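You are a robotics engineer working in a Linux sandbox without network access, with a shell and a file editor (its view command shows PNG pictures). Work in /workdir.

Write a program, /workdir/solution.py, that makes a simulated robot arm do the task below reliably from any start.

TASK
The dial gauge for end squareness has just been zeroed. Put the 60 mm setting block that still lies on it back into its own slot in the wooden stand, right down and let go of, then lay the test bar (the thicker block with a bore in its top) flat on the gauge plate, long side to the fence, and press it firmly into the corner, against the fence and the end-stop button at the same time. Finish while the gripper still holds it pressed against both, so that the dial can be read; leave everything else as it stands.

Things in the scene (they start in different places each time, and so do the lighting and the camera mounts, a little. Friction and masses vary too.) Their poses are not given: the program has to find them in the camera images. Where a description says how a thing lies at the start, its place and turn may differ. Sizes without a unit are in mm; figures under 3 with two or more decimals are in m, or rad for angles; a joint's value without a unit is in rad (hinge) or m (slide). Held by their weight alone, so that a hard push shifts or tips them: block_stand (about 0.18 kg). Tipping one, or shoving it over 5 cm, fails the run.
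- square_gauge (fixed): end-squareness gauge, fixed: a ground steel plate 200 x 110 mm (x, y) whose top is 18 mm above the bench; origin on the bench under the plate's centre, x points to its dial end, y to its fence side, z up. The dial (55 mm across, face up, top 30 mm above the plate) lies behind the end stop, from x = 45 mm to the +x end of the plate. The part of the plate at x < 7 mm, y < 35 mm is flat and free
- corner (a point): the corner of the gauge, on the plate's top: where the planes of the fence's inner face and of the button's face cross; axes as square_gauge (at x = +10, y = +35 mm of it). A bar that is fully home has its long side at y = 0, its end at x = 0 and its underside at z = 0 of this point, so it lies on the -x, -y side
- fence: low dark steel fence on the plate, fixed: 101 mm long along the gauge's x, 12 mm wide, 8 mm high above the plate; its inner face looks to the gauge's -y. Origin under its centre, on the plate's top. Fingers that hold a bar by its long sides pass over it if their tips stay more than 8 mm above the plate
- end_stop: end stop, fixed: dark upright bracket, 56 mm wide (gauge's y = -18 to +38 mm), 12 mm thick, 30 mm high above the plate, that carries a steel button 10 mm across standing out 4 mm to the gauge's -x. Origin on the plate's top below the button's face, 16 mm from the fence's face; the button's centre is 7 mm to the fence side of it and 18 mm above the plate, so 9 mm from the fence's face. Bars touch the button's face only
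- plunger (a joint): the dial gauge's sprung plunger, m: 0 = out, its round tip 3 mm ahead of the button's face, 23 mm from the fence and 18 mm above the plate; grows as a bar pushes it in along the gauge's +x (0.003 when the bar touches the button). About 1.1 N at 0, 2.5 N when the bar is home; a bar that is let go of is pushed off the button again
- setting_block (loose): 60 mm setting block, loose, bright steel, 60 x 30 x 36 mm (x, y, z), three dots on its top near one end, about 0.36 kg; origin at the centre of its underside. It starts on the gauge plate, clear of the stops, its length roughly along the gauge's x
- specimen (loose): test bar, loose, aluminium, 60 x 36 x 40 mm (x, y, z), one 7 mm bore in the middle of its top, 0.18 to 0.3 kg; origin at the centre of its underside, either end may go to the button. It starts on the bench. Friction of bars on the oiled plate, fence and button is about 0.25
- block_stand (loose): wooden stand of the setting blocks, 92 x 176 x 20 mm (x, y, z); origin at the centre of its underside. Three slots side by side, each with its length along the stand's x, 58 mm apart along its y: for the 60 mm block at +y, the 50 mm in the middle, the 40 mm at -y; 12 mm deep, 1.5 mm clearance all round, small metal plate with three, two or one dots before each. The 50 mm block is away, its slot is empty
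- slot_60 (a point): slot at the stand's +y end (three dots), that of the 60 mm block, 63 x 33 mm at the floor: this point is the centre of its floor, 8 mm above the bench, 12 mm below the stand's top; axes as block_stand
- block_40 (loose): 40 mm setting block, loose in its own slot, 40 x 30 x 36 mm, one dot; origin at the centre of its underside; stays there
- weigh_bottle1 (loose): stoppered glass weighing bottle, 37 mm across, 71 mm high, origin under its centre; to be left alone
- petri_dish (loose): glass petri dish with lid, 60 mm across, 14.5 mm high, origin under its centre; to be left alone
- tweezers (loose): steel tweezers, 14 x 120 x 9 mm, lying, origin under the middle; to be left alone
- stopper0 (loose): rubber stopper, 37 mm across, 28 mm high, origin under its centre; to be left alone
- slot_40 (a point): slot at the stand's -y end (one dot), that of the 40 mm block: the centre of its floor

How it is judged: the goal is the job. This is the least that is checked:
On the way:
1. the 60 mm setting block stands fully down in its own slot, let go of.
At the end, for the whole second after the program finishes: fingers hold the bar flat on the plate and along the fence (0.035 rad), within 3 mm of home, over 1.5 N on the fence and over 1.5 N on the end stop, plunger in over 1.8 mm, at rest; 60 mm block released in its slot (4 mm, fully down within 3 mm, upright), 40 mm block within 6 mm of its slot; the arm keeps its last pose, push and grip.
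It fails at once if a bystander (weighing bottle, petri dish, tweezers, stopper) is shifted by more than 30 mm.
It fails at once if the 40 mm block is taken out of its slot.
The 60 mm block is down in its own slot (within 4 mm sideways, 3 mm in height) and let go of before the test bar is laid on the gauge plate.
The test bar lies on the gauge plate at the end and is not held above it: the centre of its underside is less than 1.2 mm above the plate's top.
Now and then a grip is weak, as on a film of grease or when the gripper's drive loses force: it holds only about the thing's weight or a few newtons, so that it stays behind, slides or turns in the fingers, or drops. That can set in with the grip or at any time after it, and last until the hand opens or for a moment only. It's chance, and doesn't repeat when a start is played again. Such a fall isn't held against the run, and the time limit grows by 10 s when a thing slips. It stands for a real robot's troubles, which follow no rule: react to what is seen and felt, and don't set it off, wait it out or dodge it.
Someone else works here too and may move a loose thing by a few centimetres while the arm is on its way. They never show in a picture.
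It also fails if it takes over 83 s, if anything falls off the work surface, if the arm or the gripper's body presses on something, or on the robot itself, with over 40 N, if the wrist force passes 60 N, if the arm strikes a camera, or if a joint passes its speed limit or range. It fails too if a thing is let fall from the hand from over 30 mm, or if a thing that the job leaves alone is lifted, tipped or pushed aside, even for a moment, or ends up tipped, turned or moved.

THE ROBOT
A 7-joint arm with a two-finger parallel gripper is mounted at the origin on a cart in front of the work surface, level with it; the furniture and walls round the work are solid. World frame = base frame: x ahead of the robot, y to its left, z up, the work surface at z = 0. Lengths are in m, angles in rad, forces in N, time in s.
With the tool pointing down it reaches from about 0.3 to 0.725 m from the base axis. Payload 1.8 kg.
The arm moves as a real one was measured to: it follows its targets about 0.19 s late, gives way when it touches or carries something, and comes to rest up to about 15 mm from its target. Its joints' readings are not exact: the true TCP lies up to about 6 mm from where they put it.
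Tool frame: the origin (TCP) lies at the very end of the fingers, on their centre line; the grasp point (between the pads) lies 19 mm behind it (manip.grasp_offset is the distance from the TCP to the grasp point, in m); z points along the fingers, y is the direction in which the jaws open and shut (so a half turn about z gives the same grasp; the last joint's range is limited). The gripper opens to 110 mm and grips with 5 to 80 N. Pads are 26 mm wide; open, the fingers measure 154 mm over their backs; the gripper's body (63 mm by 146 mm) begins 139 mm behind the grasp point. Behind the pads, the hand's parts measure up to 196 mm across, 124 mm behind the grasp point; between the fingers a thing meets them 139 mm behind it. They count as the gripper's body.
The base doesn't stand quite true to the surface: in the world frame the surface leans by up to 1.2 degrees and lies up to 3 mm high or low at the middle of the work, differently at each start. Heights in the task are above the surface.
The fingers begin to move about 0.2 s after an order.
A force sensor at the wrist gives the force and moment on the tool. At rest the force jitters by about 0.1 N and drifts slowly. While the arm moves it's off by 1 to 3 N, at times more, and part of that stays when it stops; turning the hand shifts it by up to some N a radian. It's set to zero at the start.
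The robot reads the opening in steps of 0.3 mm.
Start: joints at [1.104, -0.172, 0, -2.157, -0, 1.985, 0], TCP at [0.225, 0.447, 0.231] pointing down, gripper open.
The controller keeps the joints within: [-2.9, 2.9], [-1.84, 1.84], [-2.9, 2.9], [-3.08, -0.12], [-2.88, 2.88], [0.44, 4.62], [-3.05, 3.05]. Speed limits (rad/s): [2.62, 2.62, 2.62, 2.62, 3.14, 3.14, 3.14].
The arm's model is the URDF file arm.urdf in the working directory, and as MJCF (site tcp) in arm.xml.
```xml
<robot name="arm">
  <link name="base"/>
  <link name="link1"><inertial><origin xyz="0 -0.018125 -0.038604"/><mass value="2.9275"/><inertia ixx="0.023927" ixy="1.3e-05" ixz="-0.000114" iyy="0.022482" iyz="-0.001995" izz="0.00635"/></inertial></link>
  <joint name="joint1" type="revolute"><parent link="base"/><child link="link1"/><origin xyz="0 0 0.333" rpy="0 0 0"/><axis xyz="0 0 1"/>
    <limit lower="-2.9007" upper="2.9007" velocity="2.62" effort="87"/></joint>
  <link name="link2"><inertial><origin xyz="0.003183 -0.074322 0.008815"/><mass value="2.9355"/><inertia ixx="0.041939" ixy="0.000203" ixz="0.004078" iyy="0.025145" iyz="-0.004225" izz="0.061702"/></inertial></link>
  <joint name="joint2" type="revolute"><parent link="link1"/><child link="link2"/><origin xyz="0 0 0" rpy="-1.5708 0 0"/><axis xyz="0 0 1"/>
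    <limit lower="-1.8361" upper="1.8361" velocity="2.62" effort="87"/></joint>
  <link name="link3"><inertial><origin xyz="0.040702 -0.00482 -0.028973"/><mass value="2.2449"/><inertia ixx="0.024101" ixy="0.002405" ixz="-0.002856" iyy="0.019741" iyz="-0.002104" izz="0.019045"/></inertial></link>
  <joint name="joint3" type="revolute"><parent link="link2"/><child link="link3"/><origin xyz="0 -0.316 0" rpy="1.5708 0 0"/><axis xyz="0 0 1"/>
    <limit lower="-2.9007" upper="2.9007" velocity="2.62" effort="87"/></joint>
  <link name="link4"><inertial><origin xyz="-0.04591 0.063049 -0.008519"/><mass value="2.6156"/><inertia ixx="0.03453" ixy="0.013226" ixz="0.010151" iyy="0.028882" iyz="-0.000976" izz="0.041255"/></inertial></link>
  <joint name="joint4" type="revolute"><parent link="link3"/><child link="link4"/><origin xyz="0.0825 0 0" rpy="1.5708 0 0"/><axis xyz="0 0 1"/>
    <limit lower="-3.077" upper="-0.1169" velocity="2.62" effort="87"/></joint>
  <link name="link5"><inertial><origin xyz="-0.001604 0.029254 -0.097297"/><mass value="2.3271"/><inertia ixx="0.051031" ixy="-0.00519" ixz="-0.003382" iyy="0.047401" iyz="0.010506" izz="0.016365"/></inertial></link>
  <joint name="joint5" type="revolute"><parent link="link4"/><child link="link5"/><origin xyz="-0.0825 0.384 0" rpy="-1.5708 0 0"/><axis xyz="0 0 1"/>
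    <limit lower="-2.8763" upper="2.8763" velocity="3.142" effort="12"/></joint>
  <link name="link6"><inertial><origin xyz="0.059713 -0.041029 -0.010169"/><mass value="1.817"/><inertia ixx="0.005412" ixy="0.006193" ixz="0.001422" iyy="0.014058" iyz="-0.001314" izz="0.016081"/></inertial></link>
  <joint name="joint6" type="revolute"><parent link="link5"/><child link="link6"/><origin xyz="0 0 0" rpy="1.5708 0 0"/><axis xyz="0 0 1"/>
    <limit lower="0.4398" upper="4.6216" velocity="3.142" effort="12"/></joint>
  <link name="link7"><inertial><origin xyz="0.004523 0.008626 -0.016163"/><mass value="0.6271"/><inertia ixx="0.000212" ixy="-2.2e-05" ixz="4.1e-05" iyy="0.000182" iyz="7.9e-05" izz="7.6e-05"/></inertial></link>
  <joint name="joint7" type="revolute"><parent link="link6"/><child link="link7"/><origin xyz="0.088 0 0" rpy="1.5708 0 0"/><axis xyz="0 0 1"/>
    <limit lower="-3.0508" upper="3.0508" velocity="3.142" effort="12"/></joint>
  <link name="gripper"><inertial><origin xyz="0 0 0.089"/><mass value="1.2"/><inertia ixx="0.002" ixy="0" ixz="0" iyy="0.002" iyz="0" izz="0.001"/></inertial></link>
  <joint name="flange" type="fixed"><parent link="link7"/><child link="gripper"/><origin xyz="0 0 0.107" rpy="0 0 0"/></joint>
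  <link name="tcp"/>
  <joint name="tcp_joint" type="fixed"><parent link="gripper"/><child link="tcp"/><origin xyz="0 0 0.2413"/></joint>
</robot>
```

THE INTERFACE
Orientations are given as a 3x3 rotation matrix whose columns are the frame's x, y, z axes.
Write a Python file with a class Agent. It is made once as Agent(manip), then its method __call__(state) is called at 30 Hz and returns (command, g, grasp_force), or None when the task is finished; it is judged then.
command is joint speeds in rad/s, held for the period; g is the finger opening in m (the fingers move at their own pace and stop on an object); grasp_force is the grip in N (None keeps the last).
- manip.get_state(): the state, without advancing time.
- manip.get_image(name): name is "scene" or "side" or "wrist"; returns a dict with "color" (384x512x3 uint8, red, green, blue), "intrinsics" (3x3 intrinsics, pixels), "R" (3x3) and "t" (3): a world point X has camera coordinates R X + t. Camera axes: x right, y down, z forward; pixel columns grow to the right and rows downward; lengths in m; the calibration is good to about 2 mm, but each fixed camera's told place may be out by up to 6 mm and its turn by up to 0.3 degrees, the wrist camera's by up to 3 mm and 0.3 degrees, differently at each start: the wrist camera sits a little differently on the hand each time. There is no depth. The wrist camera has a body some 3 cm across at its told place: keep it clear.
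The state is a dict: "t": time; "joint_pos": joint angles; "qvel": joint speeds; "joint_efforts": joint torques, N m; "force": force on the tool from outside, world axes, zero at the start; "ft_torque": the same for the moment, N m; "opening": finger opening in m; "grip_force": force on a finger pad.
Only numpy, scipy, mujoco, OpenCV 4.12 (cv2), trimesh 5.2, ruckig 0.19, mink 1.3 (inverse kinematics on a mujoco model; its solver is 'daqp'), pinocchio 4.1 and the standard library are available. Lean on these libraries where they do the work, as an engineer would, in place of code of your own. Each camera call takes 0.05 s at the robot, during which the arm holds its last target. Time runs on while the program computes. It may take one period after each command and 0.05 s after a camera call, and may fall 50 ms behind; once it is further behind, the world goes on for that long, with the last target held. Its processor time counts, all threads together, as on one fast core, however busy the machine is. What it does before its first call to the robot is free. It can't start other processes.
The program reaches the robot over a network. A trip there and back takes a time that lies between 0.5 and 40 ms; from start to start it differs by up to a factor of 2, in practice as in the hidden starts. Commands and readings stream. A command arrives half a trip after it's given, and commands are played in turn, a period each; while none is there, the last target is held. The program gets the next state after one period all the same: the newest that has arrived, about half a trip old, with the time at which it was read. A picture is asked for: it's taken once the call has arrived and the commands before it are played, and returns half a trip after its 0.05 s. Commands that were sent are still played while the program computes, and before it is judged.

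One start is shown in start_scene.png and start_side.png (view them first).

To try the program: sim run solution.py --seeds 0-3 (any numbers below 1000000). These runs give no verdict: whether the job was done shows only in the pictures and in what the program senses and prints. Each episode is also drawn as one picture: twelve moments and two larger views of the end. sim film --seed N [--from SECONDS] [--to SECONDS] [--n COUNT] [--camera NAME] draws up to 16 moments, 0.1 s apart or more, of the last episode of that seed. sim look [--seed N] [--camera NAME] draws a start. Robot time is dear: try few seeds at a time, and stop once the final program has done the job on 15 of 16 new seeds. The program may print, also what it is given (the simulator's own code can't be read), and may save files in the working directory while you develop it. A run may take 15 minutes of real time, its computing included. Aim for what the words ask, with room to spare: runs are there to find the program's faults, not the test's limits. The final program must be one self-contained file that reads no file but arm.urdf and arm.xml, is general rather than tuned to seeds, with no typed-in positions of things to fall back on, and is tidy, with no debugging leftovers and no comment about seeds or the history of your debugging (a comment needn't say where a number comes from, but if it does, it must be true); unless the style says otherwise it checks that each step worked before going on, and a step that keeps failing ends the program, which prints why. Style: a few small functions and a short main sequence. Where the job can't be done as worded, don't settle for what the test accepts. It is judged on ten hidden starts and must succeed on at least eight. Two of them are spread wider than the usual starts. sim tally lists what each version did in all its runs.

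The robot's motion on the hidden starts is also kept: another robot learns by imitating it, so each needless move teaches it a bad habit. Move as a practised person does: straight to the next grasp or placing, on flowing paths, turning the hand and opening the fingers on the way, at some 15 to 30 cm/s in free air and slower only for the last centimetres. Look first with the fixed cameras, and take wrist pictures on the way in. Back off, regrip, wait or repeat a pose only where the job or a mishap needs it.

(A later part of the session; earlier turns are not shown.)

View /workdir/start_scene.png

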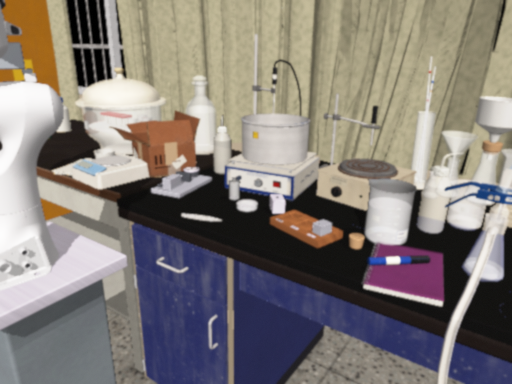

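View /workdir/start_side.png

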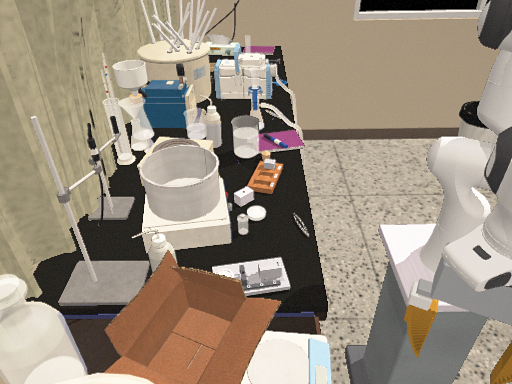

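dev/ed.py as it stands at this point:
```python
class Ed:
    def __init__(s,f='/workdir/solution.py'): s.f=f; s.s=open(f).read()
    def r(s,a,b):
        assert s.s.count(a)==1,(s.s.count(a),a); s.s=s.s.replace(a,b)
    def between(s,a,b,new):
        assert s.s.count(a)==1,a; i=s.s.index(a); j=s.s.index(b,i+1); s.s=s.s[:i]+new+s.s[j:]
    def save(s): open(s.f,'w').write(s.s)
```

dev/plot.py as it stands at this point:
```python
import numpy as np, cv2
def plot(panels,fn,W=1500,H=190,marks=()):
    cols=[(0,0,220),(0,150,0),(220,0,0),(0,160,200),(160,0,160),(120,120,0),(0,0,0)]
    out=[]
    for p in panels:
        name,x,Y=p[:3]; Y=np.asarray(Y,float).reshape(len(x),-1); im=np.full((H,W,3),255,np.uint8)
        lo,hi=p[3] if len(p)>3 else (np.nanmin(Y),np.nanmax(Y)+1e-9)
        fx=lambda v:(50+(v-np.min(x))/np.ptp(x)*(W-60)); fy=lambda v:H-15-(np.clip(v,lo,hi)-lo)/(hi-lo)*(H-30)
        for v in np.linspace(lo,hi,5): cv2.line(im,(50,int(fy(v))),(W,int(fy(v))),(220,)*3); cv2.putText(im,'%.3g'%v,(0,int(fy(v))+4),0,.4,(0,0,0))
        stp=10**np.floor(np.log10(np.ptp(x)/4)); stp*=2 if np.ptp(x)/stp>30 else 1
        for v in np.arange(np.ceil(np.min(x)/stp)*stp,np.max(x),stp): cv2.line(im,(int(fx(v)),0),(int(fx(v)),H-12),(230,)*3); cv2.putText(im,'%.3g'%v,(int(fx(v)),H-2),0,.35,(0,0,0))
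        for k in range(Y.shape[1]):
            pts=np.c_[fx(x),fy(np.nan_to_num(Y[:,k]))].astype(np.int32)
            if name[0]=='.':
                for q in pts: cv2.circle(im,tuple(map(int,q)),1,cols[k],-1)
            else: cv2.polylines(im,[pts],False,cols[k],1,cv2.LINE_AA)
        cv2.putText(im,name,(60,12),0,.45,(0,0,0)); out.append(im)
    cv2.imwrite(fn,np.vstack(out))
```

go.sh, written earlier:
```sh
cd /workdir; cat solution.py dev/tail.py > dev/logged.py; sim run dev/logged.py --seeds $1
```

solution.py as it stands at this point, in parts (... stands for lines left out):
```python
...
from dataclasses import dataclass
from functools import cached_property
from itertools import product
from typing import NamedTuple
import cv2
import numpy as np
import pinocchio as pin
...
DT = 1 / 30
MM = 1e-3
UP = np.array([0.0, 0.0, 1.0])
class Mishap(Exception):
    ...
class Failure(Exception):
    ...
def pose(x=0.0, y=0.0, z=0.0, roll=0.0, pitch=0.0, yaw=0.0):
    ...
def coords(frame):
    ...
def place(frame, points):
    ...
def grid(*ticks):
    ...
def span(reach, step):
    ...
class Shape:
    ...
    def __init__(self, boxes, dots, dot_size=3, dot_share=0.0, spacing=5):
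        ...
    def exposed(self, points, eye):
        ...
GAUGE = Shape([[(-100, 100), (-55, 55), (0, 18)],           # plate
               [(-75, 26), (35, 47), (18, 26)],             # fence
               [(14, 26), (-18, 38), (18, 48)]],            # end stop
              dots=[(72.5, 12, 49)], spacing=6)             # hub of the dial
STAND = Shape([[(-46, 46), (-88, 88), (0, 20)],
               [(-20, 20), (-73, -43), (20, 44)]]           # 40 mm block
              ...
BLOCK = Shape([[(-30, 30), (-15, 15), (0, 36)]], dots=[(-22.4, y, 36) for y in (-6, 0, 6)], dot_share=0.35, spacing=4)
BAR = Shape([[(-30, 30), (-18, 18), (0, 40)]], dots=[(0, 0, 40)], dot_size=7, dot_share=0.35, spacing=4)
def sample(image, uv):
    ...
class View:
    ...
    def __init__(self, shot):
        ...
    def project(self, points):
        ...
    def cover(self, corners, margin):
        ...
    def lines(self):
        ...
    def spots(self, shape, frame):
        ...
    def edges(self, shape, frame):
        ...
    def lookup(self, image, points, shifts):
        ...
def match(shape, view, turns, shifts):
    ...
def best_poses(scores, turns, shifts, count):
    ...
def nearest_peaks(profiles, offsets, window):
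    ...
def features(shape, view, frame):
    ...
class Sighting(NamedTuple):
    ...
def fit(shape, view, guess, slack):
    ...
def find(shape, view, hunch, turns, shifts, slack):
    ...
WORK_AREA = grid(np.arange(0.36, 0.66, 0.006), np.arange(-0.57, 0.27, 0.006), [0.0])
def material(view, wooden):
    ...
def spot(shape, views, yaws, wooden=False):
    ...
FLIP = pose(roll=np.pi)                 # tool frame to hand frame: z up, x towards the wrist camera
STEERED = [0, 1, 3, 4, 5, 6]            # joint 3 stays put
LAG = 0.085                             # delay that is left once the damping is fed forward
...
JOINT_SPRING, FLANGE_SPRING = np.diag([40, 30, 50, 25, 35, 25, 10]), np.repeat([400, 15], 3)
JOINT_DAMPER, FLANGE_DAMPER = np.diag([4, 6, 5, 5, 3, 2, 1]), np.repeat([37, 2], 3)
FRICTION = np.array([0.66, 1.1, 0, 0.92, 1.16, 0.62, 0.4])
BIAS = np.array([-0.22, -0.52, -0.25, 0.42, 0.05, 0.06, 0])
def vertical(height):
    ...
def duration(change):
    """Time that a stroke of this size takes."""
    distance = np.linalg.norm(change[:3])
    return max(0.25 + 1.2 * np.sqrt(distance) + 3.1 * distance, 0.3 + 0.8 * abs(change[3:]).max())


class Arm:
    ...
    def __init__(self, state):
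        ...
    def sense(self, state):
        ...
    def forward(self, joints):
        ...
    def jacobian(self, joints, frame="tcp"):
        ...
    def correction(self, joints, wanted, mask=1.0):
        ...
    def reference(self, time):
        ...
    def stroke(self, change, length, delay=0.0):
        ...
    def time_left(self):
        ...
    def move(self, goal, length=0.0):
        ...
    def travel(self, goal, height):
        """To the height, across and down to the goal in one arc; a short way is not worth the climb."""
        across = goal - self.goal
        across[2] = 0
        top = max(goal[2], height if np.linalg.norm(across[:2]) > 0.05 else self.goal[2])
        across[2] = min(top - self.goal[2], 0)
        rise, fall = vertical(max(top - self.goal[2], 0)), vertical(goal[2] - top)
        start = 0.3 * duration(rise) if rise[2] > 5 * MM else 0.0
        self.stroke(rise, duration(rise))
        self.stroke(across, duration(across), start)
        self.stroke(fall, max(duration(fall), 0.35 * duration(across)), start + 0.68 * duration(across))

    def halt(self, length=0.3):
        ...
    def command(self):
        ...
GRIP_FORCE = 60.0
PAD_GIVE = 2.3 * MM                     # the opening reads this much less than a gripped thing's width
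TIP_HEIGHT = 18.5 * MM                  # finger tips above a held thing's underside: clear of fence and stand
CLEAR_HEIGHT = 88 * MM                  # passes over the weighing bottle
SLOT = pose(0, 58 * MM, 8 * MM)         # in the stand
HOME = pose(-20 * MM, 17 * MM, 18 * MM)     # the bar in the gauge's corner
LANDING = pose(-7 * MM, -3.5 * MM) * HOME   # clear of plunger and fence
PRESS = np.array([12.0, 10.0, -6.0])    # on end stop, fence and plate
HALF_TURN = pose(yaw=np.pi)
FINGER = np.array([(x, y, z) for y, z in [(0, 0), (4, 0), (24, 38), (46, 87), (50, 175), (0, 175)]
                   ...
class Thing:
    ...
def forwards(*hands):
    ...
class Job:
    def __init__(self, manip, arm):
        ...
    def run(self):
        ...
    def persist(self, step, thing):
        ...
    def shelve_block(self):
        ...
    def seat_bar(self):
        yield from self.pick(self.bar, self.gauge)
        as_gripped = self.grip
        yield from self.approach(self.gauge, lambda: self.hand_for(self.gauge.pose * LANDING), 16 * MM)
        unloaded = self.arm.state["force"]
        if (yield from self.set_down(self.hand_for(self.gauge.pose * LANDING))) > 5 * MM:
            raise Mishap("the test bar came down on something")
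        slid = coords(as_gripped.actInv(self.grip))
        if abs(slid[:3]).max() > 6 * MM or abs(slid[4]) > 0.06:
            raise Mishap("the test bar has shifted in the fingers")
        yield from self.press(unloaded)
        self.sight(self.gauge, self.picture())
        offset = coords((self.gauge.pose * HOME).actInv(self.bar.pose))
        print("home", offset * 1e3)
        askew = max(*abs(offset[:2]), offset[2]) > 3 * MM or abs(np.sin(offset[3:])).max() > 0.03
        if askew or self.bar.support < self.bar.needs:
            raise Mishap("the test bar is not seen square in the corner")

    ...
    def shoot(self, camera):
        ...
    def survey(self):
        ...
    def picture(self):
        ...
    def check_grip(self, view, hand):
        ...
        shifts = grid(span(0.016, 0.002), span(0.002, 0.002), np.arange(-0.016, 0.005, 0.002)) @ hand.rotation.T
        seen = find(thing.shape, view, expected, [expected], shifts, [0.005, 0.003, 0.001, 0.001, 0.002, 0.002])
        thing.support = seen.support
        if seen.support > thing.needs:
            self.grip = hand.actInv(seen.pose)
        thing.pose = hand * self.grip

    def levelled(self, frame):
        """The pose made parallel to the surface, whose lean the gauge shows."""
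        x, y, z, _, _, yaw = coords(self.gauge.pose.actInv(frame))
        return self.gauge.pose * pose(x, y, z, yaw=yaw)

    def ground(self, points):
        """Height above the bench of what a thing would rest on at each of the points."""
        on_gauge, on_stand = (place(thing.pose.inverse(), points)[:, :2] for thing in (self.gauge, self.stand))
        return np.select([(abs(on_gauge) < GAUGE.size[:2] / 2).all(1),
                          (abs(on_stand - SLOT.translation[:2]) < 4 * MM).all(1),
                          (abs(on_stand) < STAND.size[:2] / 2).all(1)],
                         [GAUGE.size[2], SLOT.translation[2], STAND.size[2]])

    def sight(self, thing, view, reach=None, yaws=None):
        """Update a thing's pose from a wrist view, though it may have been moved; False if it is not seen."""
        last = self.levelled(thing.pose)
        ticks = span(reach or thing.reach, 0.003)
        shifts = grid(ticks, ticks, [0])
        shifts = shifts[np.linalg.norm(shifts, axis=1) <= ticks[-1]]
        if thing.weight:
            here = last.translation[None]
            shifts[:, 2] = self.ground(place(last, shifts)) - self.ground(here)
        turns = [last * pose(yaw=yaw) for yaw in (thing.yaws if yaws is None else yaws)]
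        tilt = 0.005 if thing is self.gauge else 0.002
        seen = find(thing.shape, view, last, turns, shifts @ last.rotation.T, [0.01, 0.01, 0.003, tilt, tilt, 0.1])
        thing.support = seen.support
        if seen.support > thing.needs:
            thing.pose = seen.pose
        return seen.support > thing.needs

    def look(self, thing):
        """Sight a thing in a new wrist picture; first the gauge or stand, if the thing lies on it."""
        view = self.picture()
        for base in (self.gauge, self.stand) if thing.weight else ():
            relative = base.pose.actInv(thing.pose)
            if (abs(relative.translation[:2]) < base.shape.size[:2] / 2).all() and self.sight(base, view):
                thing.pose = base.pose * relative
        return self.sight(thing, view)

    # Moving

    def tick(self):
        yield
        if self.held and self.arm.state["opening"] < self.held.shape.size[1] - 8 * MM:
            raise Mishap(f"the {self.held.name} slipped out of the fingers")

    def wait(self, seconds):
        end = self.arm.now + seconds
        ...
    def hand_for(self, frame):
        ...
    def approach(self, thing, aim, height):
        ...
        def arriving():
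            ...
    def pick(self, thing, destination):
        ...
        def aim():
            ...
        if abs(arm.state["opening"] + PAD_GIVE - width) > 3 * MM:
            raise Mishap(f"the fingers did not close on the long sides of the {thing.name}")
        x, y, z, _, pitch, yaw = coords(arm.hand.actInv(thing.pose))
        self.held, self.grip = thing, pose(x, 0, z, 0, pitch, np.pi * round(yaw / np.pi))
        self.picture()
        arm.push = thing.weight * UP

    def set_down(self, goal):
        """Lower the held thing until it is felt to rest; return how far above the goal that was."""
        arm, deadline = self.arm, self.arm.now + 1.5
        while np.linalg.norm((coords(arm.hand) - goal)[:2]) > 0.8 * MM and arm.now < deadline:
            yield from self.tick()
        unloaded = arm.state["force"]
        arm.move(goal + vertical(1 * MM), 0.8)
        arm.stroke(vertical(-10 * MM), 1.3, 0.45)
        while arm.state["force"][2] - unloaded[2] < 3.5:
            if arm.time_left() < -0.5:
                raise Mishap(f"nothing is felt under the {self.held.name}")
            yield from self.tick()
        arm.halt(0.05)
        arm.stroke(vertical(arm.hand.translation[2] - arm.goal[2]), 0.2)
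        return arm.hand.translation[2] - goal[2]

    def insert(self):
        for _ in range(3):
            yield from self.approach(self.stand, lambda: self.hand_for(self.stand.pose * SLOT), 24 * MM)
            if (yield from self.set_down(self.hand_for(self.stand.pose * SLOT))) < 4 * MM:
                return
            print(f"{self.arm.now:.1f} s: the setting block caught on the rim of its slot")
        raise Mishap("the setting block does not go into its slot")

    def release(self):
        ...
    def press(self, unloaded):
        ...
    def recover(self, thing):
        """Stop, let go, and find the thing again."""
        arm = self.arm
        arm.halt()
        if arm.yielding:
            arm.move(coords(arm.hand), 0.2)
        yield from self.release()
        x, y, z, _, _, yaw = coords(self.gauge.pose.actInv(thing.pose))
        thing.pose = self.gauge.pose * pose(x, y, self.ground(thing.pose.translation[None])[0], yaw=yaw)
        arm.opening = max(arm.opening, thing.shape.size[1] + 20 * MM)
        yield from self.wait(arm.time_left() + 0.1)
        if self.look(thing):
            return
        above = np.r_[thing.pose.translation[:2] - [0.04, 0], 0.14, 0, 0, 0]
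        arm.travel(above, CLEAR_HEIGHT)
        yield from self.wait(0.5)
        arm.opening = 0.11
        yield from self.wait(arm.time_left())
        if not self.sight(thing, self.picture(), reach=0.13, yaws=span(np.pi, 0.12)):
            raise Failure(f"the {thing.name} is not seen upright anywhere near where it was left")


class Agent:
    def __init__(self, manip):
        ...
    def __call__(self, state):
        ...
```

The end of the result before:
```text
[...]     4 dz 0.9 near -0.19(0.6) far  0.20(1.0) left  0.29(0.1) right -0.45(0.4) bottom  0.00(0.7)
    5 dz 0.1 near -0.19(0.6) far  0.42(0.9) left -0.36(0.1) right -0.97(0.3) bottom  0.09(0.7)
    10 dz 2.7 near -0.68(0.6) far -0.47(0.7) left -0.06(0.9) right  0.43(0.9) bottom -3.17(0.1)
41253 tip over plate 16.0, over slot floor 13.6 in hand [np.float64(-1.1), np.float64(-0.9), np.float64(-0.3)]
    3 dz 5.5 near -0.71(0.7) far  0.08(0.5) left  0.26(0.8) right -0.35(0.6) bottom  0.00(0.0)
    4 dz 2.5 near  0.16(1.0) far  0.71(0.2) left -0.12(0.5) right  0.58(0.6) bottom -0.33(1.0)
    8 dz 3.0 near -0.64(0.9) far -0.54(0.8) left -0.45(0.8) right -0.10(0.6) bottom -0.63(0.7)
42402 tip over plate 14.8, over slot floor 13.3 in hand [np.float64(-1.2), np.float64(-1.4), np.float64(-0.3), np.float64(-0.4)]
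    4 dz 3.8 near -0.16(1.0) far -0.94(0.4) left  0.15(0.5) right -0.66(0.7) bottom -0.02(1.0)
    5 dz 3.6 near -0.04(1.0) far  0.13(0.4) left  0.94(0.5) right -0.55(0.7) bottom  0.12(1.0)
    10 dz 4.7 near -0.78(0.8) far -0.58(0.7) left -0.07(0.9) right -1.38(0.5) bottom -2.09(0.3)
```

```bash
cd /workdir; cat > dev/t.py <<'E'
import sys,pickle,copy
sys.path.insert(0,'/workdir')
from solution import *
np.set_printoptions(precision=3,suppress=True,linewidth=200)
import solution as S
Ls=[pickle.load(open('data/run_%s.pkl'%key,'rb')) for key in '33057 33963 59692 35205 41253 42402'.split()]
for k1 in (-.04,-.02,0,.02,.04,.06,.08):
  sup={'GAUGE':[],'STAND':[]}; dz=[]; tilt=[]
  for L in Ls:
    P={}
    for f in L['finds']:
        if f['name'] not in sup or f['shot']>17 or f['support']<.56: continue
        s=dict(L['shots'][f['shot']]); K=s['intrinsics']; mx,my=cv2.initUndistortRectifyMap(K,np.array([k1,0,0,0]),None,K,(512,384),cv2.CV_32FC1); s['color']=cv2.remap(s['color'],mx,my,cv2.INTER_CUBIC)
        v=View(s); v.clear=np.unpackbits(f['clear']).reshape(384,512); sh=getattr(S,f['name'])
        r=fit(sh,v,pin.SE3(f['T']),[.01,.01,.01,.005,.005,.1]); sup[f['name']].append(r.support)
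        if f['name']=='STAND' or f['shot']<6: P[f['name']]=r.pose
    held=[x for x in L['ticks'] if x['push'][2]>3.4 and x['push'][0]==0]; a,b=pose(*held[0]['hand']),pose(*held[-1]['hand'])
    dz.append(P['GAUGE'].actInv(a).translation[2]*1e3-18-P['STAND'].actInv(b).translation[2]*1e3+8)
  print(k1,{k:round(np.mean(v),4) for k,v in sup.items()},np.array(dz))
E
python3 dev/t.py
```

```text
-0.04 {'GAUGE': np.float64(0.8465), 'STAND': np.float64(0.6592)} [1.19  1.693 0.951 1.409 2.235 1.684]
-0.02 {'GAUGE': np.float64(0.8583), 'STAND': np.float64(0.6706)} [1.117 1.528 0.924 1.338 2.086 1.607]
0 {'GAUGE': np.float64(0.8629), 'STAND': np.float64(0.6732)} [1.037 1.492 0.878 1.122 1.879 1.585]
0.02 {'GAUGE': np.float64(0.8612), 'STAND': np.float64(0.67)} [1.024 1.516 0.847 1.211 1.74  1.632]
0.04 {'GAUGE': np.float64(0.852), 'STAND': np.float64(0.662)} [0.947 1.443 0.788 1.096 1.581 1.727]
0.06 {'GAUGE': np.float64(0.8386), 'STAND': np.float64(0.6531)} [0.866 1.429 0.672 0.964 1.413 1.851]
0.08 {'GAUGE': np.float64(0.8187), 'STAND': np.float64(0.644)} [0.736 1.369 0.662 0.88  1.112 1.703]
```

```bash
cd /workdir; cat > dev/t.py <<'E'
from ed import Ed
e=Ed()
e.between("    def sight(","    # Moving",'''    def sight(self, thing, view, reach=None, yaws=None):
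        """Update a thing's pose from a wrist view, though it may have been moved; False if it is not seen."""
        last = self.levelled(thing.pose)
        ticks = span(reach or thing.reach, 0.003)
        shifts = grid(ticks, ticks, [0])
        shifts = shifts[np.linalg.norm(shifts, axis=1) <= ticks[-1]]
        tilt = 0.005 if thing is self.gauge else 0.002
        slack = [0.01, 0.01, 0.003, tilt, tilt, 0.1]
        if thing.weight:
            ground = self.ground(last.translation[None])[0]
            shifts[:, 2] = self.ground(place(last, shifts)) - ground
            if ground == GAUGE.size[2]:     # steel on steel shows too little to tell the height
                last, slack[2] = self.levelled(last, ground), 0.0003
        turns = [last * pose(yaw=yaw) for yaw in (thing.yaws if yaws is None else yaws)]
        seen = find(thing.shape, view, last, turns, shifts @ last.rotation.T, slack)
        thing.support = seen.support
        if seen.support > thing.needs:
            thing.pose = seen.pose
        return seen.support > thing.needs

    def look(self, thing):
        """Sight a thing in a new wrist picture; first the gauge or stand, if the thing lies on it."""
        view = self.picture()
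        for base in (self.gauge, self.stand) if thing.weight else ():
            relative = base.pose.actInv(thing.pose)
            if (abs(relative.translation[:2]) < base.shape.size[:2] / 2).all() and self.sight(base, view):
                thing.pose = base.pose * relative
        return self.sight(thing, view)

''')
e.between("    def levelled(","    def ground",'''    def levelled(self, frame, height=None):
        """The pose made parallel to the surface, whose lean the gauge shows, and put at a height above it."""
        x, y, z, _, _, yaw = coords(self.gauge.pose.actInv(frame))
        return self.gauge.pose * pose(x, y, z if height is None else height, yaw=yaw)

''')
e.r('''        x, y, z, _, _, yaw = coords(self.gauge.pose.actInv(thing.pose))
        thing.pose = self.gauge.pose * pose(x, y, self.ground(thing.pose.translation[None])[0], yaw=yaw)
''','''        thing.pose = self.levelled(thing.pose, self.ground(thing.pose.translation[None])[0])
''')
e.r('''        self.stroke(rise, duration(rise))
        self.stroke(across, duration(across), start)
        self.stroke(fall, max(duration(fall), 0.35 * duration(across)), start + 0.68 * duration(across))
''','''        wrist_turn = np.arctan2(goal[1], goal[0]) - np.arctan2(self.goal[1], self.goal[0]) - across[5]
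        length = max(duration(across), 0.2 + 1.05 * abs(wrist_turn))
        self.stroke(rise, duration(rise))
        self.stroke(across, length, start)
        self.stroke(fall, max(duration(fall), 0.35 * length), start + 0.68 * length)
''')
e.r("3.1 * distance","3.4 * distance")
e.r('''    def set_down(self, goal):
        """Lower the held thing until it is felt to rest; return how far above the goal that was."""
        arm, deadline = self.arm, self.arm.now + 1.5
        while np.linalg.norm((coords(arm.hand) - goal)[:2]) > 0.8 * MM and arm.now < deadline:
            yield from self.tick()
''','''    def set_down(self, goal, rim, tolerance):
        """Lower the held thing, lined up before it passes the rim, until it rests; return how far above the goal."""
        arm, deadline = self.arm, self.arm.now + 1.5
        arm.move(goal + vertical(rim + 4 * MM), 0.7)
        while arm.now < deadline and (arm.time_left() > 0.5 or abs(coords(arm.hand) - goal)[:2].max() > tolerance):
            yield from self.tick()
''')
e.r("arm.move(goal + vertical(1 * MM), 0.8)\n        arm.stroke(vertical(-10 * MM), 1.3, 0.45)","arm.move(goal, 0.75)\n        arm.stroke(vertical(-9 * MM), 1.3, 0.35)")
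e.r("self.set_down(self.hand_for(self.gauge.pose * LANDING)))","self.set_down(self.hand_for(self.gauge.pose * LANDING), 8 * MM, 1.8 * MM))")
e.r("self.hand_for(self.gauge.pose * LANDING), 16 * MM)","self.hand_for(self.gauge.pose * LANDING), 20 * MM)")
e.r("self.set_down(self.hand_for(self.stand.pose * SLOT)))","self.set_down(self.hand_for(self.stand.pose * SLOT), 12 * MM, 0.7 * MM))")
e.r("self.hand_for(self.stand.pose * SLOT), 24 * MM)","self.hand_for(self.stand.pose * SLOT), 26 * MM)")
e.save()
E
python3 dev/t.py; cat solution.py dev/tail.py > dev/walls.py; cat >> dev/walls.py <<'E'
def shelve(self):
    yield from self.pick(self.block, self.stand)
    yield from self.insert()
    a=self.arm; a.stroke(vertical(.003),.3); yield from self.wait(.4); R=self.stand.pose.rotation
    def rel(n):
        self.look(self.stand); print(n,(self.stand.pose*SLOT).actInv(self.block.pose).translation*1e3,coords(self.stand.pose)[:3]*1e3)
    rel('in')
    for n,d in (('+x',(4,0)),('-x',(-8,0)),('0',(2,0)),('+y',(0,4)),('-y',(0,-8))):
        a.stroke(np.r_[R@np.r_[d,0]*MM,0,0,0],.6); yield from self.wait(1.0); rel(n)
    raise Failure('probe done')
Job.shelve_block=shelve
E
sim run dev/walls.py --seeds 4-6 | grep -v drawn
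```

```text
seed 4: ran (14.76 s, 0.41 s of it while the program computed)
  peaks (forces smoothed over 0.04 s; joint_speed as a share of its limit): {'wrist_N': 4.84, 'joint_speed': 0.28}
  printed:
    in [-0.18 -0.06 -1.79] [ 513.92 -389.57    4.73]
    +x [0.67 0.07 0.38] [ 514.52 -389.72    4.7 ]
    -x [-1.53 -0.39  1.25] [ 513.48 -389.5     4.57]
    0 [-1.66 -0.4   1.36] [ 513.41 -389.49    4.51]
    +y [-1.61  1.51  1.04] [ 513.57 -389.14    4.51]
    -y [-1.56 -1.76  2.42] [ 512.78 -389.83    4.51]
    Stopped: probe done.
    log 41253
seed 5: ran (18.14 s, 0.66 s of it while the program computed)
  peaks (forces smoothed over 0.04 s; joint_speed as a share of its limit): {'wrist_N': 4.82, 'joint_speed': 0.39}
  printed:
    in [-0.31 -0.87 -1.85] [517.56  38.84   4.98]
    +x [ 0.32 -0.58  0.51] [518.54  38.51   4.96]
    -x [-2.35 -0.73  1.22] [517.38  39.08   4.92]
    0 [-2.18 -0.82  1.56] [517.2   39.09   4.85]
    +y [-2.08  1.13  1.64] [517.32  39.42   4.91]
    -y [-1.55 -1.94  0.82] [517.17  38.33   4.95]
    Stopped: probe done.
    log 42402
seed 6: ran (14.58 s, 0.59 s of it while the program computed)
  peaks (forces smoothed over 0.04 s; joint_speed as a share of its limit): {'wrist_N': 4.75, 'joint_speed': 0.3}
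  printed:
    in [ 0.75 -0.5  -0.7 ] [ 545.96 -328.42    6.68]
    +x [ 1.53 -0.21  1.87] [ 546.72 -328.52    6.69]
    -x [-1.72 -0.54  1.39] [ 545.98 -328.34    6.66]
    0 [-1.84 -0.45  0.95] [ 545.92 -328.3     6.68]
    +y [-1.75  1.33  0.67] [ 546.09 -327.62    6.66]
    -y [-1.86 -2.07  1.54] [ 545.19 -328.55    6.7 ]
    Stopped: probe done.
    log 35073
3 run
```

```bash
cd /workdir; cat > dev/t.py <<'E'
from ed import Ed
e=Ed()
e.r("HOME = pose(","SEATED = SLOT * pose(-0.5 * MM, -0.3 * MM, -1.5 * MM)   # a block midway between the slot's walls, as the camera sees it\nHOME = pose(")
e.r("lambda: self.hand_for(self.stand.pose * SLOT)","lambda: self.hand_for(self.stand.pose * SEATED)")
e.r("self.set_down(self.hand_for(self.stand.pose * SLOT)","self.set_down(self.hand_for(self.stand.pose * SEATED)")
e.r("(self.stand.pose * SLOT).actInv","(self.stand.pose * SEATED).actInv")
e.save()
E
python3 dev/t.py; sh dev/go.sh 6-13 | grep -v drawn
```

```text
seed 6: ran (16.17 s, 0.32 s of it while the program computed)
  peaks (forces smoothed over 0.04 s; joint_speed as a share of its limit): {'wrist_N': 15.59, 'joint_speed': 0.51}
  printed:
    slot [ 0.63 -0.41 -0.17]
    press [11.79  9.65 -6.08] [ 0.79  0.56 -0.34]
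    home [ 0.09 -0.14 -0.62  0.23 -1.12  0.73]
    Done: the setting block is in its slot and the test bar is pressed home.
    log 35073
seed 7: ran (18.22 s, 0.33 s of it while the program computed)
  peaks (forces smoothed over 0.04 s; joint_speed as a share of its limit): {'wrist_N': 16.27, 'joint_speed': 0.41}
  printed:
    slot [-0.21 -0.94 -1.15]
    press [11.72  9.74 -5.81] [ 0.43  1.61 -0.28]
    home [-1.01  0.11 -2.06 -1.76  0.51 -1.97]
    Done: the setting block is in its slot and the test bar is pressed home.
    log 31227
seed 8: ran (16.68 s, 0.38 s of it while the program computed)
  peaks (forces smoothed over 0.04 s; joint_speed as a share of its limit): {'wrist_N': 15.23, 'joint_speed': 0.51}; upsets: ['specimen was moved 16 mm at 4.9 s']
  printed:
    slot [-0.94 -0.5  -2.43]
    press [11.8   9.67 -5.99] [ 0.62  0.46 -0.26]
    home [-0.44 -0.29 -0.2   0.32  2.59 -1.43]
    Done: the setting block is in its slot and the test bar is pressed home.
    log 58450
seed 9: ran (18.02 s, 0.47 s of it while the program computed)
  peaks (forces smoothed over 0.04 s; joint_speed as a share of its limit): {'wrist_N': 15.55, 'joint_speed': 0.44}; upsets: ['specimen was moved 22 mm at 3.2 s']
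  printed:
    slot [ 0.63 -1.2  -0.29]
    press [11.73  9.66 -5.83] [0.78 0.45 0.12]
    home [-0.15 -0.56 -0.04 -0.06 -0.36 -0.86]
    Done: the setting block is in its slot and the test bar is pressed home.
    log 49563
seed 10: ran (17.16 s, 0.47 s of it while the program computed)
  peaks (forces smoothed over 0.04 s; joint_speed as a share of its limit): {'wrist_N': 15.49, 'joint_speed': 0.5}
  printed:
    slot [-0.28 -0.12 -2.25]
    press [11.71  9.61 -6.05] [ 0.85  0.67 -0.36]
    home [-0.19  0.07 -0.49  1.74  1.74 -0.96]
    Done: the setting block is in its slot and the test bar is pressed home.
    log 27433
seed 11: ran (17.79 s, 0.39 s of it while the program computed)
  peaks (forces smoothed over 0.04 s; joint_speed as a share of its limit): {'wrist_N': 15.82, 'joint_speed': 0.51}
  printed:
    slot [-2.63  0.34 -5.36]
    press [11.7   9.72 -6.25] [ 1.01  0.8  -0.58]
    home [ 0.15 -0.21  0.07  0.87 -1.53 -0.64]
    Done: the setting block is in its slot and the test bar is pressed home.
    log 39689
seed 12: ran (19.07 s, 0.35 s of it while the program computed)
  peaks (forces smoothed over 0.04 s; joint_speed as a share of its limit): {'wrist_N': 15.86, 'joint_speed': 0.4}
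  printed:
    slot [-0.65 -0.52 -2.73]
    press [11.58  9.8  -5.97] [ 0.87  1.06 -0.12]
    home [-0.51 -0.25 -1.59  1.92 -1.65 -0.24]
    Done: the setting block is in its slot and the test bar is pressed home.
    log 53234
seed 13: ran (20.12 s, 0.35 s of it while the program computed)
  peaks (forces smoothed over 0.04 s; joint_speed as a share of its limit): {'wrist_N': 16.09, 'joint_speed': 0.52}; upsets: ['specimen was moved 32 mm at 2.8 s']
  printed:
    slot [ 0.21 -0.2  -2.13]
    press [11.58  9.56 -5.94] [ 0.76  1.04 -0.2 ]
    home [-0.56 -0.23  0.35  3.56  1.09 -0.62]
    Done: the setting block is in its slot and the test bar is pressed home.
    log 55965
8 run
```

```bash
cd /workdir; cat > dev/stats.py <<'E'
import sys,pickle
sys.path.insert(0,'/workdir')
from solution import *
from plot import plot
np.set_printoptions(precision=1,suppress=True,linewidth=200)
P=[]
for key in sys.argv[1:]:
    L=pickle.load(open('data/run_%s.pkl'%key,'rb')); T=L['ticks']; A=lambda k:np.array([x[k] for x in T]); t=A('t'); h=A('hand'); e=(h-A('ref'))*1e3; F=A('force'); push=A('push')
    sp=np.linalg.norm(np.gradient(h[:,:3],t,axis=0),axis=1)
    held=np.flatnonzero((push[:,2]>3.4)&(push[:,0]==0)); end=held[-1]; z0=h[end,2]
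    k=[i for i in held if t[i]>t[end]-3 and h[i,2]<z0+.0125 and t[i]>t[held[0]]+1]
    sup={n:min([f['support'] for f in L['finds'] if f['name']==n and (f['slack'][0]<.01)==hh][1-hh:] or [9]) for n,hh in (('BLOCK',True),('BAR',True),('STAND',False),('GAUGE',False))}
    print(key,'rim err',e[k[0],[0,1,5]],'max in slot',abs(e[k][:,:2]).max(0),'lat F %.1f'%abs(F[k][:-2,:2]-F[k[0]-3,:2]).max(),'still %.1f s'%(np.diff(t)[sp[1:]<.008].sum()),'vmax %.2f'%sp.max(),'min grip %.0f'%A('grip_force')[(push!=0).any(1)].min(),{k:round(float(v),2) for k,v in sup.items()},'pics',len(L['shots']))
    P.append((key+' speed, z',t,np.c_[sp,h[:,2]*2],(0,.4)))
plot(P[:8],'pics/plot.png',H=150)
E
python3 dev/stats.py 35073 31227 58450 49563 27433 39689 53234 55965
```

View /workdir/pics/plot.png

```text
35073 rim err [-0.4  0.2 -1.9] max in slot [0.4 0.2] lat F 0.5 still 2.9 s vmax 0.34 min grip 60 {'BLOCK': 0.75, 'BAR': 0.63, 'STAND': 0.67, 'GAUGE': 0.8} pics 19
31227 rim err [ 0.1 -0.4 -0.2] max in slot [0.2 0.5] lat F 0.5 still 2.8 s vmax 0.38 min grip 60 {'BLOCK': 0.69, 'BAR': 0.63, 'STAND': 0.66, 'GAUGE': 0.82} pics 18
58450 rim err [-0.   0.2 -0.9] max in slot [0.1 0.3] lat F 0.8 still 2.9 s vmax 0.33 min grip 60 {'BLOCK': 0.67, 'BAR': 0.78, 'STAND': 0.6, 'GAUGE': 0.84} pics 17
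49563 rim err [-0.2 -0.2 -1.3] max in slot [0.7 0.2] lat F 1.0 still 3.0 s vmax 0.37 min grip 60 {'BLOCK': 0.68, 'BAR': 0.69, 'STAND': 0.57, 'GAUGE': 0.75} pics 20
27433 rim err [0.4 0.5 0.9] max in slot [0.7 0.7] lat F 0.9 still 3.8 s vmax 0.33 min grip 60 {'BLOCK': 0.77, 'BAR': 0.52, 'STAND': 0.61, 'GAUGE': 0.81} pics 16
39689 rim err [-0.3  0.2 -0. ] max in slot [0.3 0.3] lat F 0.8 still 3.1 s vmax 0.33 min grip 49 {'BLOCK': 0.64, 'BAR': 0.8, 'STAND': 0.66, 'GAUGE': 0.69} pics 18
53234 rim err [-0.1 -0.5 -0.3] max in slot [0.7 0.5] lat F 0.7 still 3.3 s vmax 0.38 min grip 60 {'BLOCK': 0.65, 'BAR': 0.69, 'STAND': 0.65, 'GAUGE': 0.9} pics 17
55965 rim err [-0.2 -0.7  0.8] max in slot [0.5 0.7] lat F 0.9 still 3.6 s vmax 0.38 min grip 44 {'BLOCK': 0.65, 'BAR': 0.66, 'STAND': 0.64, 'GAUGE': 0.78} pics 19
```

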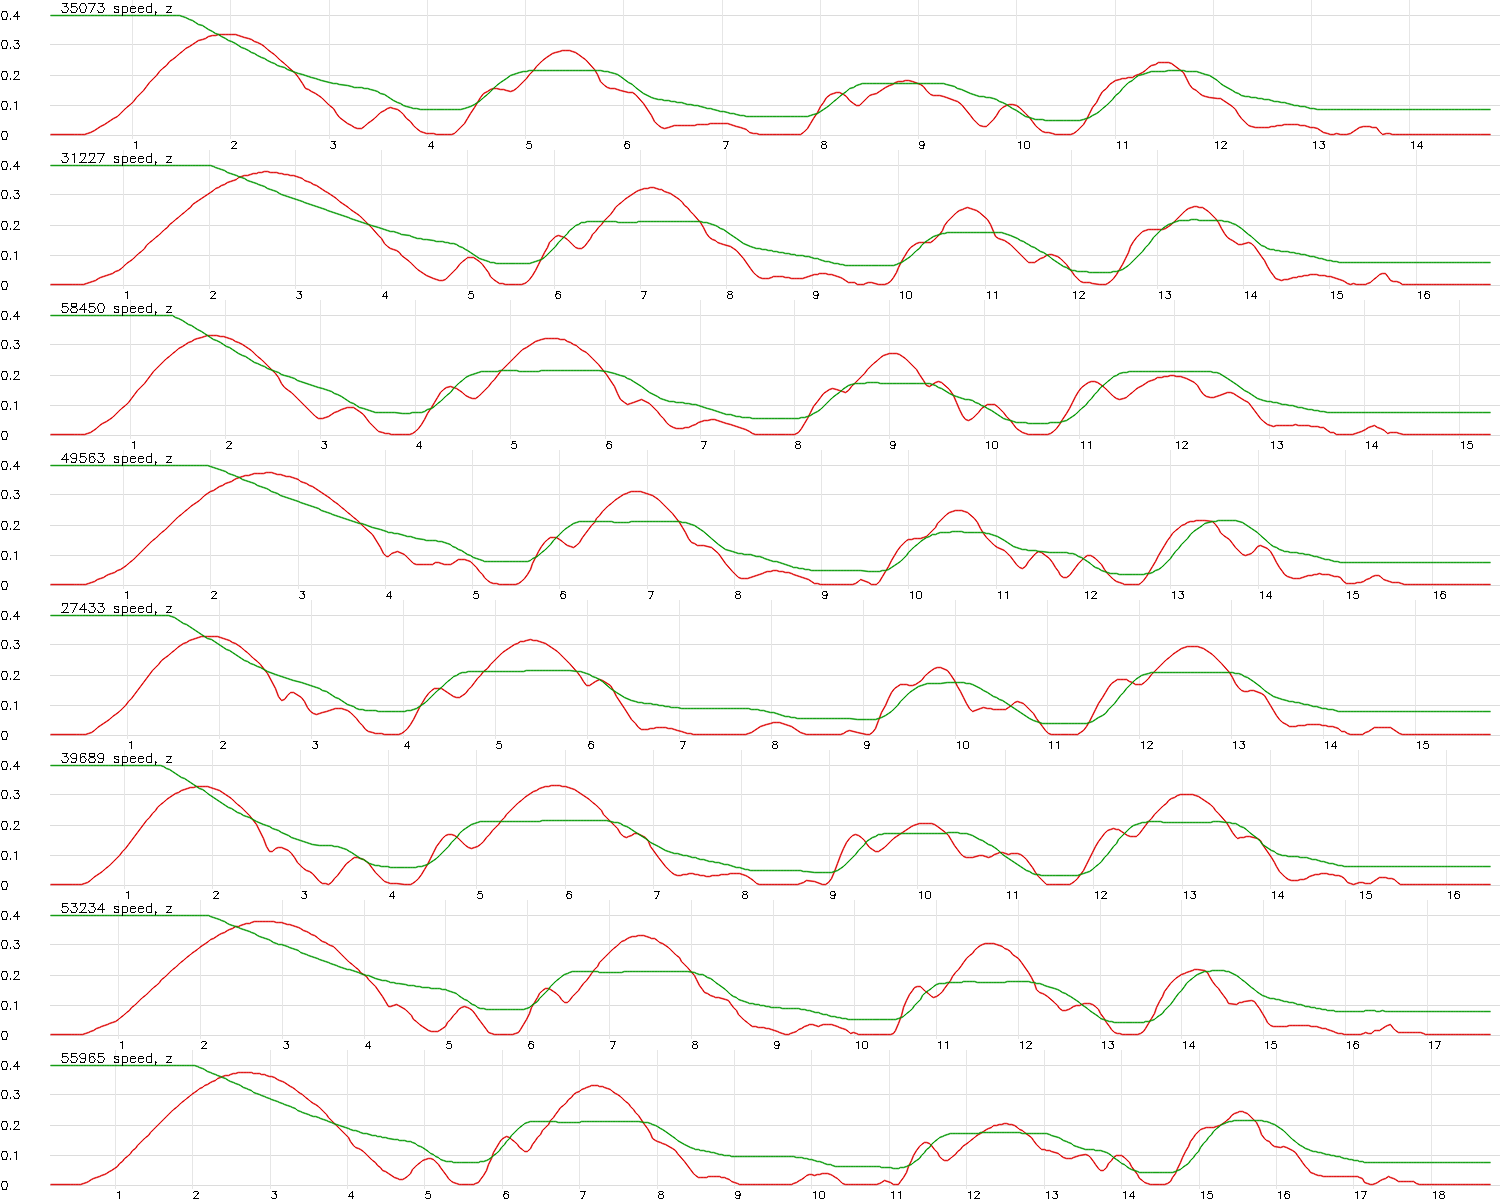

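```bash
cd /workdir; python3 dev/show.py 27433 | tail -4;  python3 dev/show.py 39689 | tail -12; cp pics/plot.png pics/p2.png; python3 dev/show.py 55965 | tail -12; python3 - <<'E'
import cv2,numpy as np
a,b=cv2.imread('/workdir/pics/p2.png'),cv2.imread('/workdir/pics/plot.png'); k=np.r_[0:170,340:510,680:850,1020:1190]
cv2.imwrite('/workdir/pics/plot.png',np.vstack([a[k],b[k]]))
E
```

View /workdir/pics/plot.png

```text
12 11.22 z19 BAR(h) [  1.5   0.8 -16.7   0.   38.3  -0.3] 0.90
13 12.97 z104 BAR(h) [  1.    0.8 -18.1  -0.   38.2  -0.8] 0.81 GAUGE [ 516.8   37.8    2.4   -1.6   14.6 -201.3] 0.81
14 13.32 z85 BAR(h) [  0.7   1.2 -19.2  -0.1  38.2  -1.3] 0.52 GAUGE [ 518.    38.6    2.3   -1.7   16.7 -201.7] 0.89
15 15.81 z40 BAR(h) [  0.7   1.2 -19.3  -0.   38.   -1.1] 0.79 GAUGE [ 519.1   39.5    2.6   -2.6   13.  -200.4] 0.81
6 4.17 z29 BLOCK(h) [ -0.3  -1.9 -19.   -0.1   0.8  -0.1] 0.74
7 6.56 z106 BLOCK(h) [  0.   -2.  -18.4  -0.3   1.3  -1.1] 0.82 STAND [ 451.1 -482.8    2.9   -5.3   -9.1 -219.7] 0.58
8 6.91 z83 BLOCK(h) [  0.2  -2.2 -17.9  -0.4   1.9  -2.7] 0.74 STAND [ 449.6 -481.3    0.9   -6.9   -8.8 -210.3] 0.66
9 7.06 z68 BLOCK(h) [  0.1  -2.3 -17.8  -0.6   2.8  -4.4] 0.64 STAND [ 450.  -480.5    0.2   -7.3   -8.4 -211.3] 0.69
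10 8.82 z22 STAND [ 450.8 -479.6    0.1   -8.    -6.9 -213.6] 0.67 BLOCK [ 460.1 -422.2    0.7   -4.3  -10.  -201.6] 0.82
11 10.32 z86 BAR [  565.9  -257.3     0.4     8.     -7.8 -1453.5] 0.59
12 10.70 z80 BAR [  566.4  -255.8    -2.3     7.8    -8.4 -1457.8] 0.95
13 11.65 z16 BAR(h) [ -0.2  -2.5 -17.5  -0.1  14.5  -1. ] 0.93
14 13.50 z105 BAR(h) [ -0.5  -2.5 -18.2  -0.1  14.8  -0.9] 0.80 GAUGE [ 532.1   60.7   -3.4   -1.7  -16.8 -266.2] 0.69
15 13.85 z84 BAR(h) [ -0.3  -2.4 -17.8  -0.2  15.7  -1.1] 0.85 GAUGE [ 533.7   59.6   -6.3   -4.1  -15.3 -270.3] 0.85
16 14.01 z63 BAR(h) [ -0.5  -2.5 -18.8  -0.2  16.2  -1.5] 0.88 GAUGE [ 534.3   59.4   -6.9   -7.6  -13.5 -272.2] 0.86
17 16.49 z31 BAR(h) [ -0.5  -2.8 -18.9  -0.3  16.1  -1.9] 0.82 GAUGE [ 535.3   59.9   -5.7   -7.   -13.6 -273. ] 0.83
7 7.84 z105 BLOCK(h) [ -0.   -2.7 -18.6  -0.2  -0.1  -2.3] 0.79 STAND [ 485.4   33.8    5.3    0.2   15.1 -292. ] 0.50
8 8.20 z86 BLOCK(h) [  0.1  -2.8 -18.5  -0.3  -0.1  -3.3] 0.76 STAND [ 486.2   34.3    6.3   -0.9   15.5 -291.9] 0.70
9 8.35 z71 BLOCK(h) [  0.2  -2.8 -18.3  -0.3  -0.2  -4.2] 0.79 STAND [ 486.5   34.6    6.3   -1.1   15.5 -290.6] 0.68
10 11.02 z29 STAND [ 486.7   35.     6.1   -1.5   15.7 -291.7] 0.64 BLOCK [ 503.    90.2   10.3    0.3   15.7 -292.7] 0.88
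11 12.83 z87 BAR [ 610.6 -159.8   -1.9   11.6   -9.5 1931.6] 0.24
12 13.18 z82 BAR [ 524.8 -179.7    1.4   14.9    0.4 1229. ] 0.96
13 13.53 z62 BAR [ 525.1 -178.9    2.6   15.     0.3 1227. ] 0.91
14 14.49 z20 BAR(h) [ -0.6  -2.8 -16.3  -0.1  10.5  -0.4] 0.85
15 15.71 z108 BAR(h) [ -1.1  -2.7 -17.8  -0.2  10.4  -0.6] 0.91 GAUGE [ 542.7 -387.6    1.4    0.5   14.3 -139. ] 0.79
16 16.06 z99 BAR(h) [ -1.2  -2.8 -18.2  -0.2  10.3  -0.6] 0.66 GAUGE [ 540.6 -387.2    1.3   -1.    14.4 -137.3] 0.86
17 16.21 z82 BAR(h) [ -1.3  -3.1 -17.9  -0.1  10.2  -0.7] 0.79 GAUGE [ 540.6 -387.2    1.1   -6.2   14.5 -135.3] 0.85
18 18.76 z38 BAR(h) [ -1.8  -3.1 -18.2  -0.2  11.4  -0.9] 0.74 GAUGE [ 541.6 -386.1    1.5   -9.9   13.1 -134.7] 0.78
```

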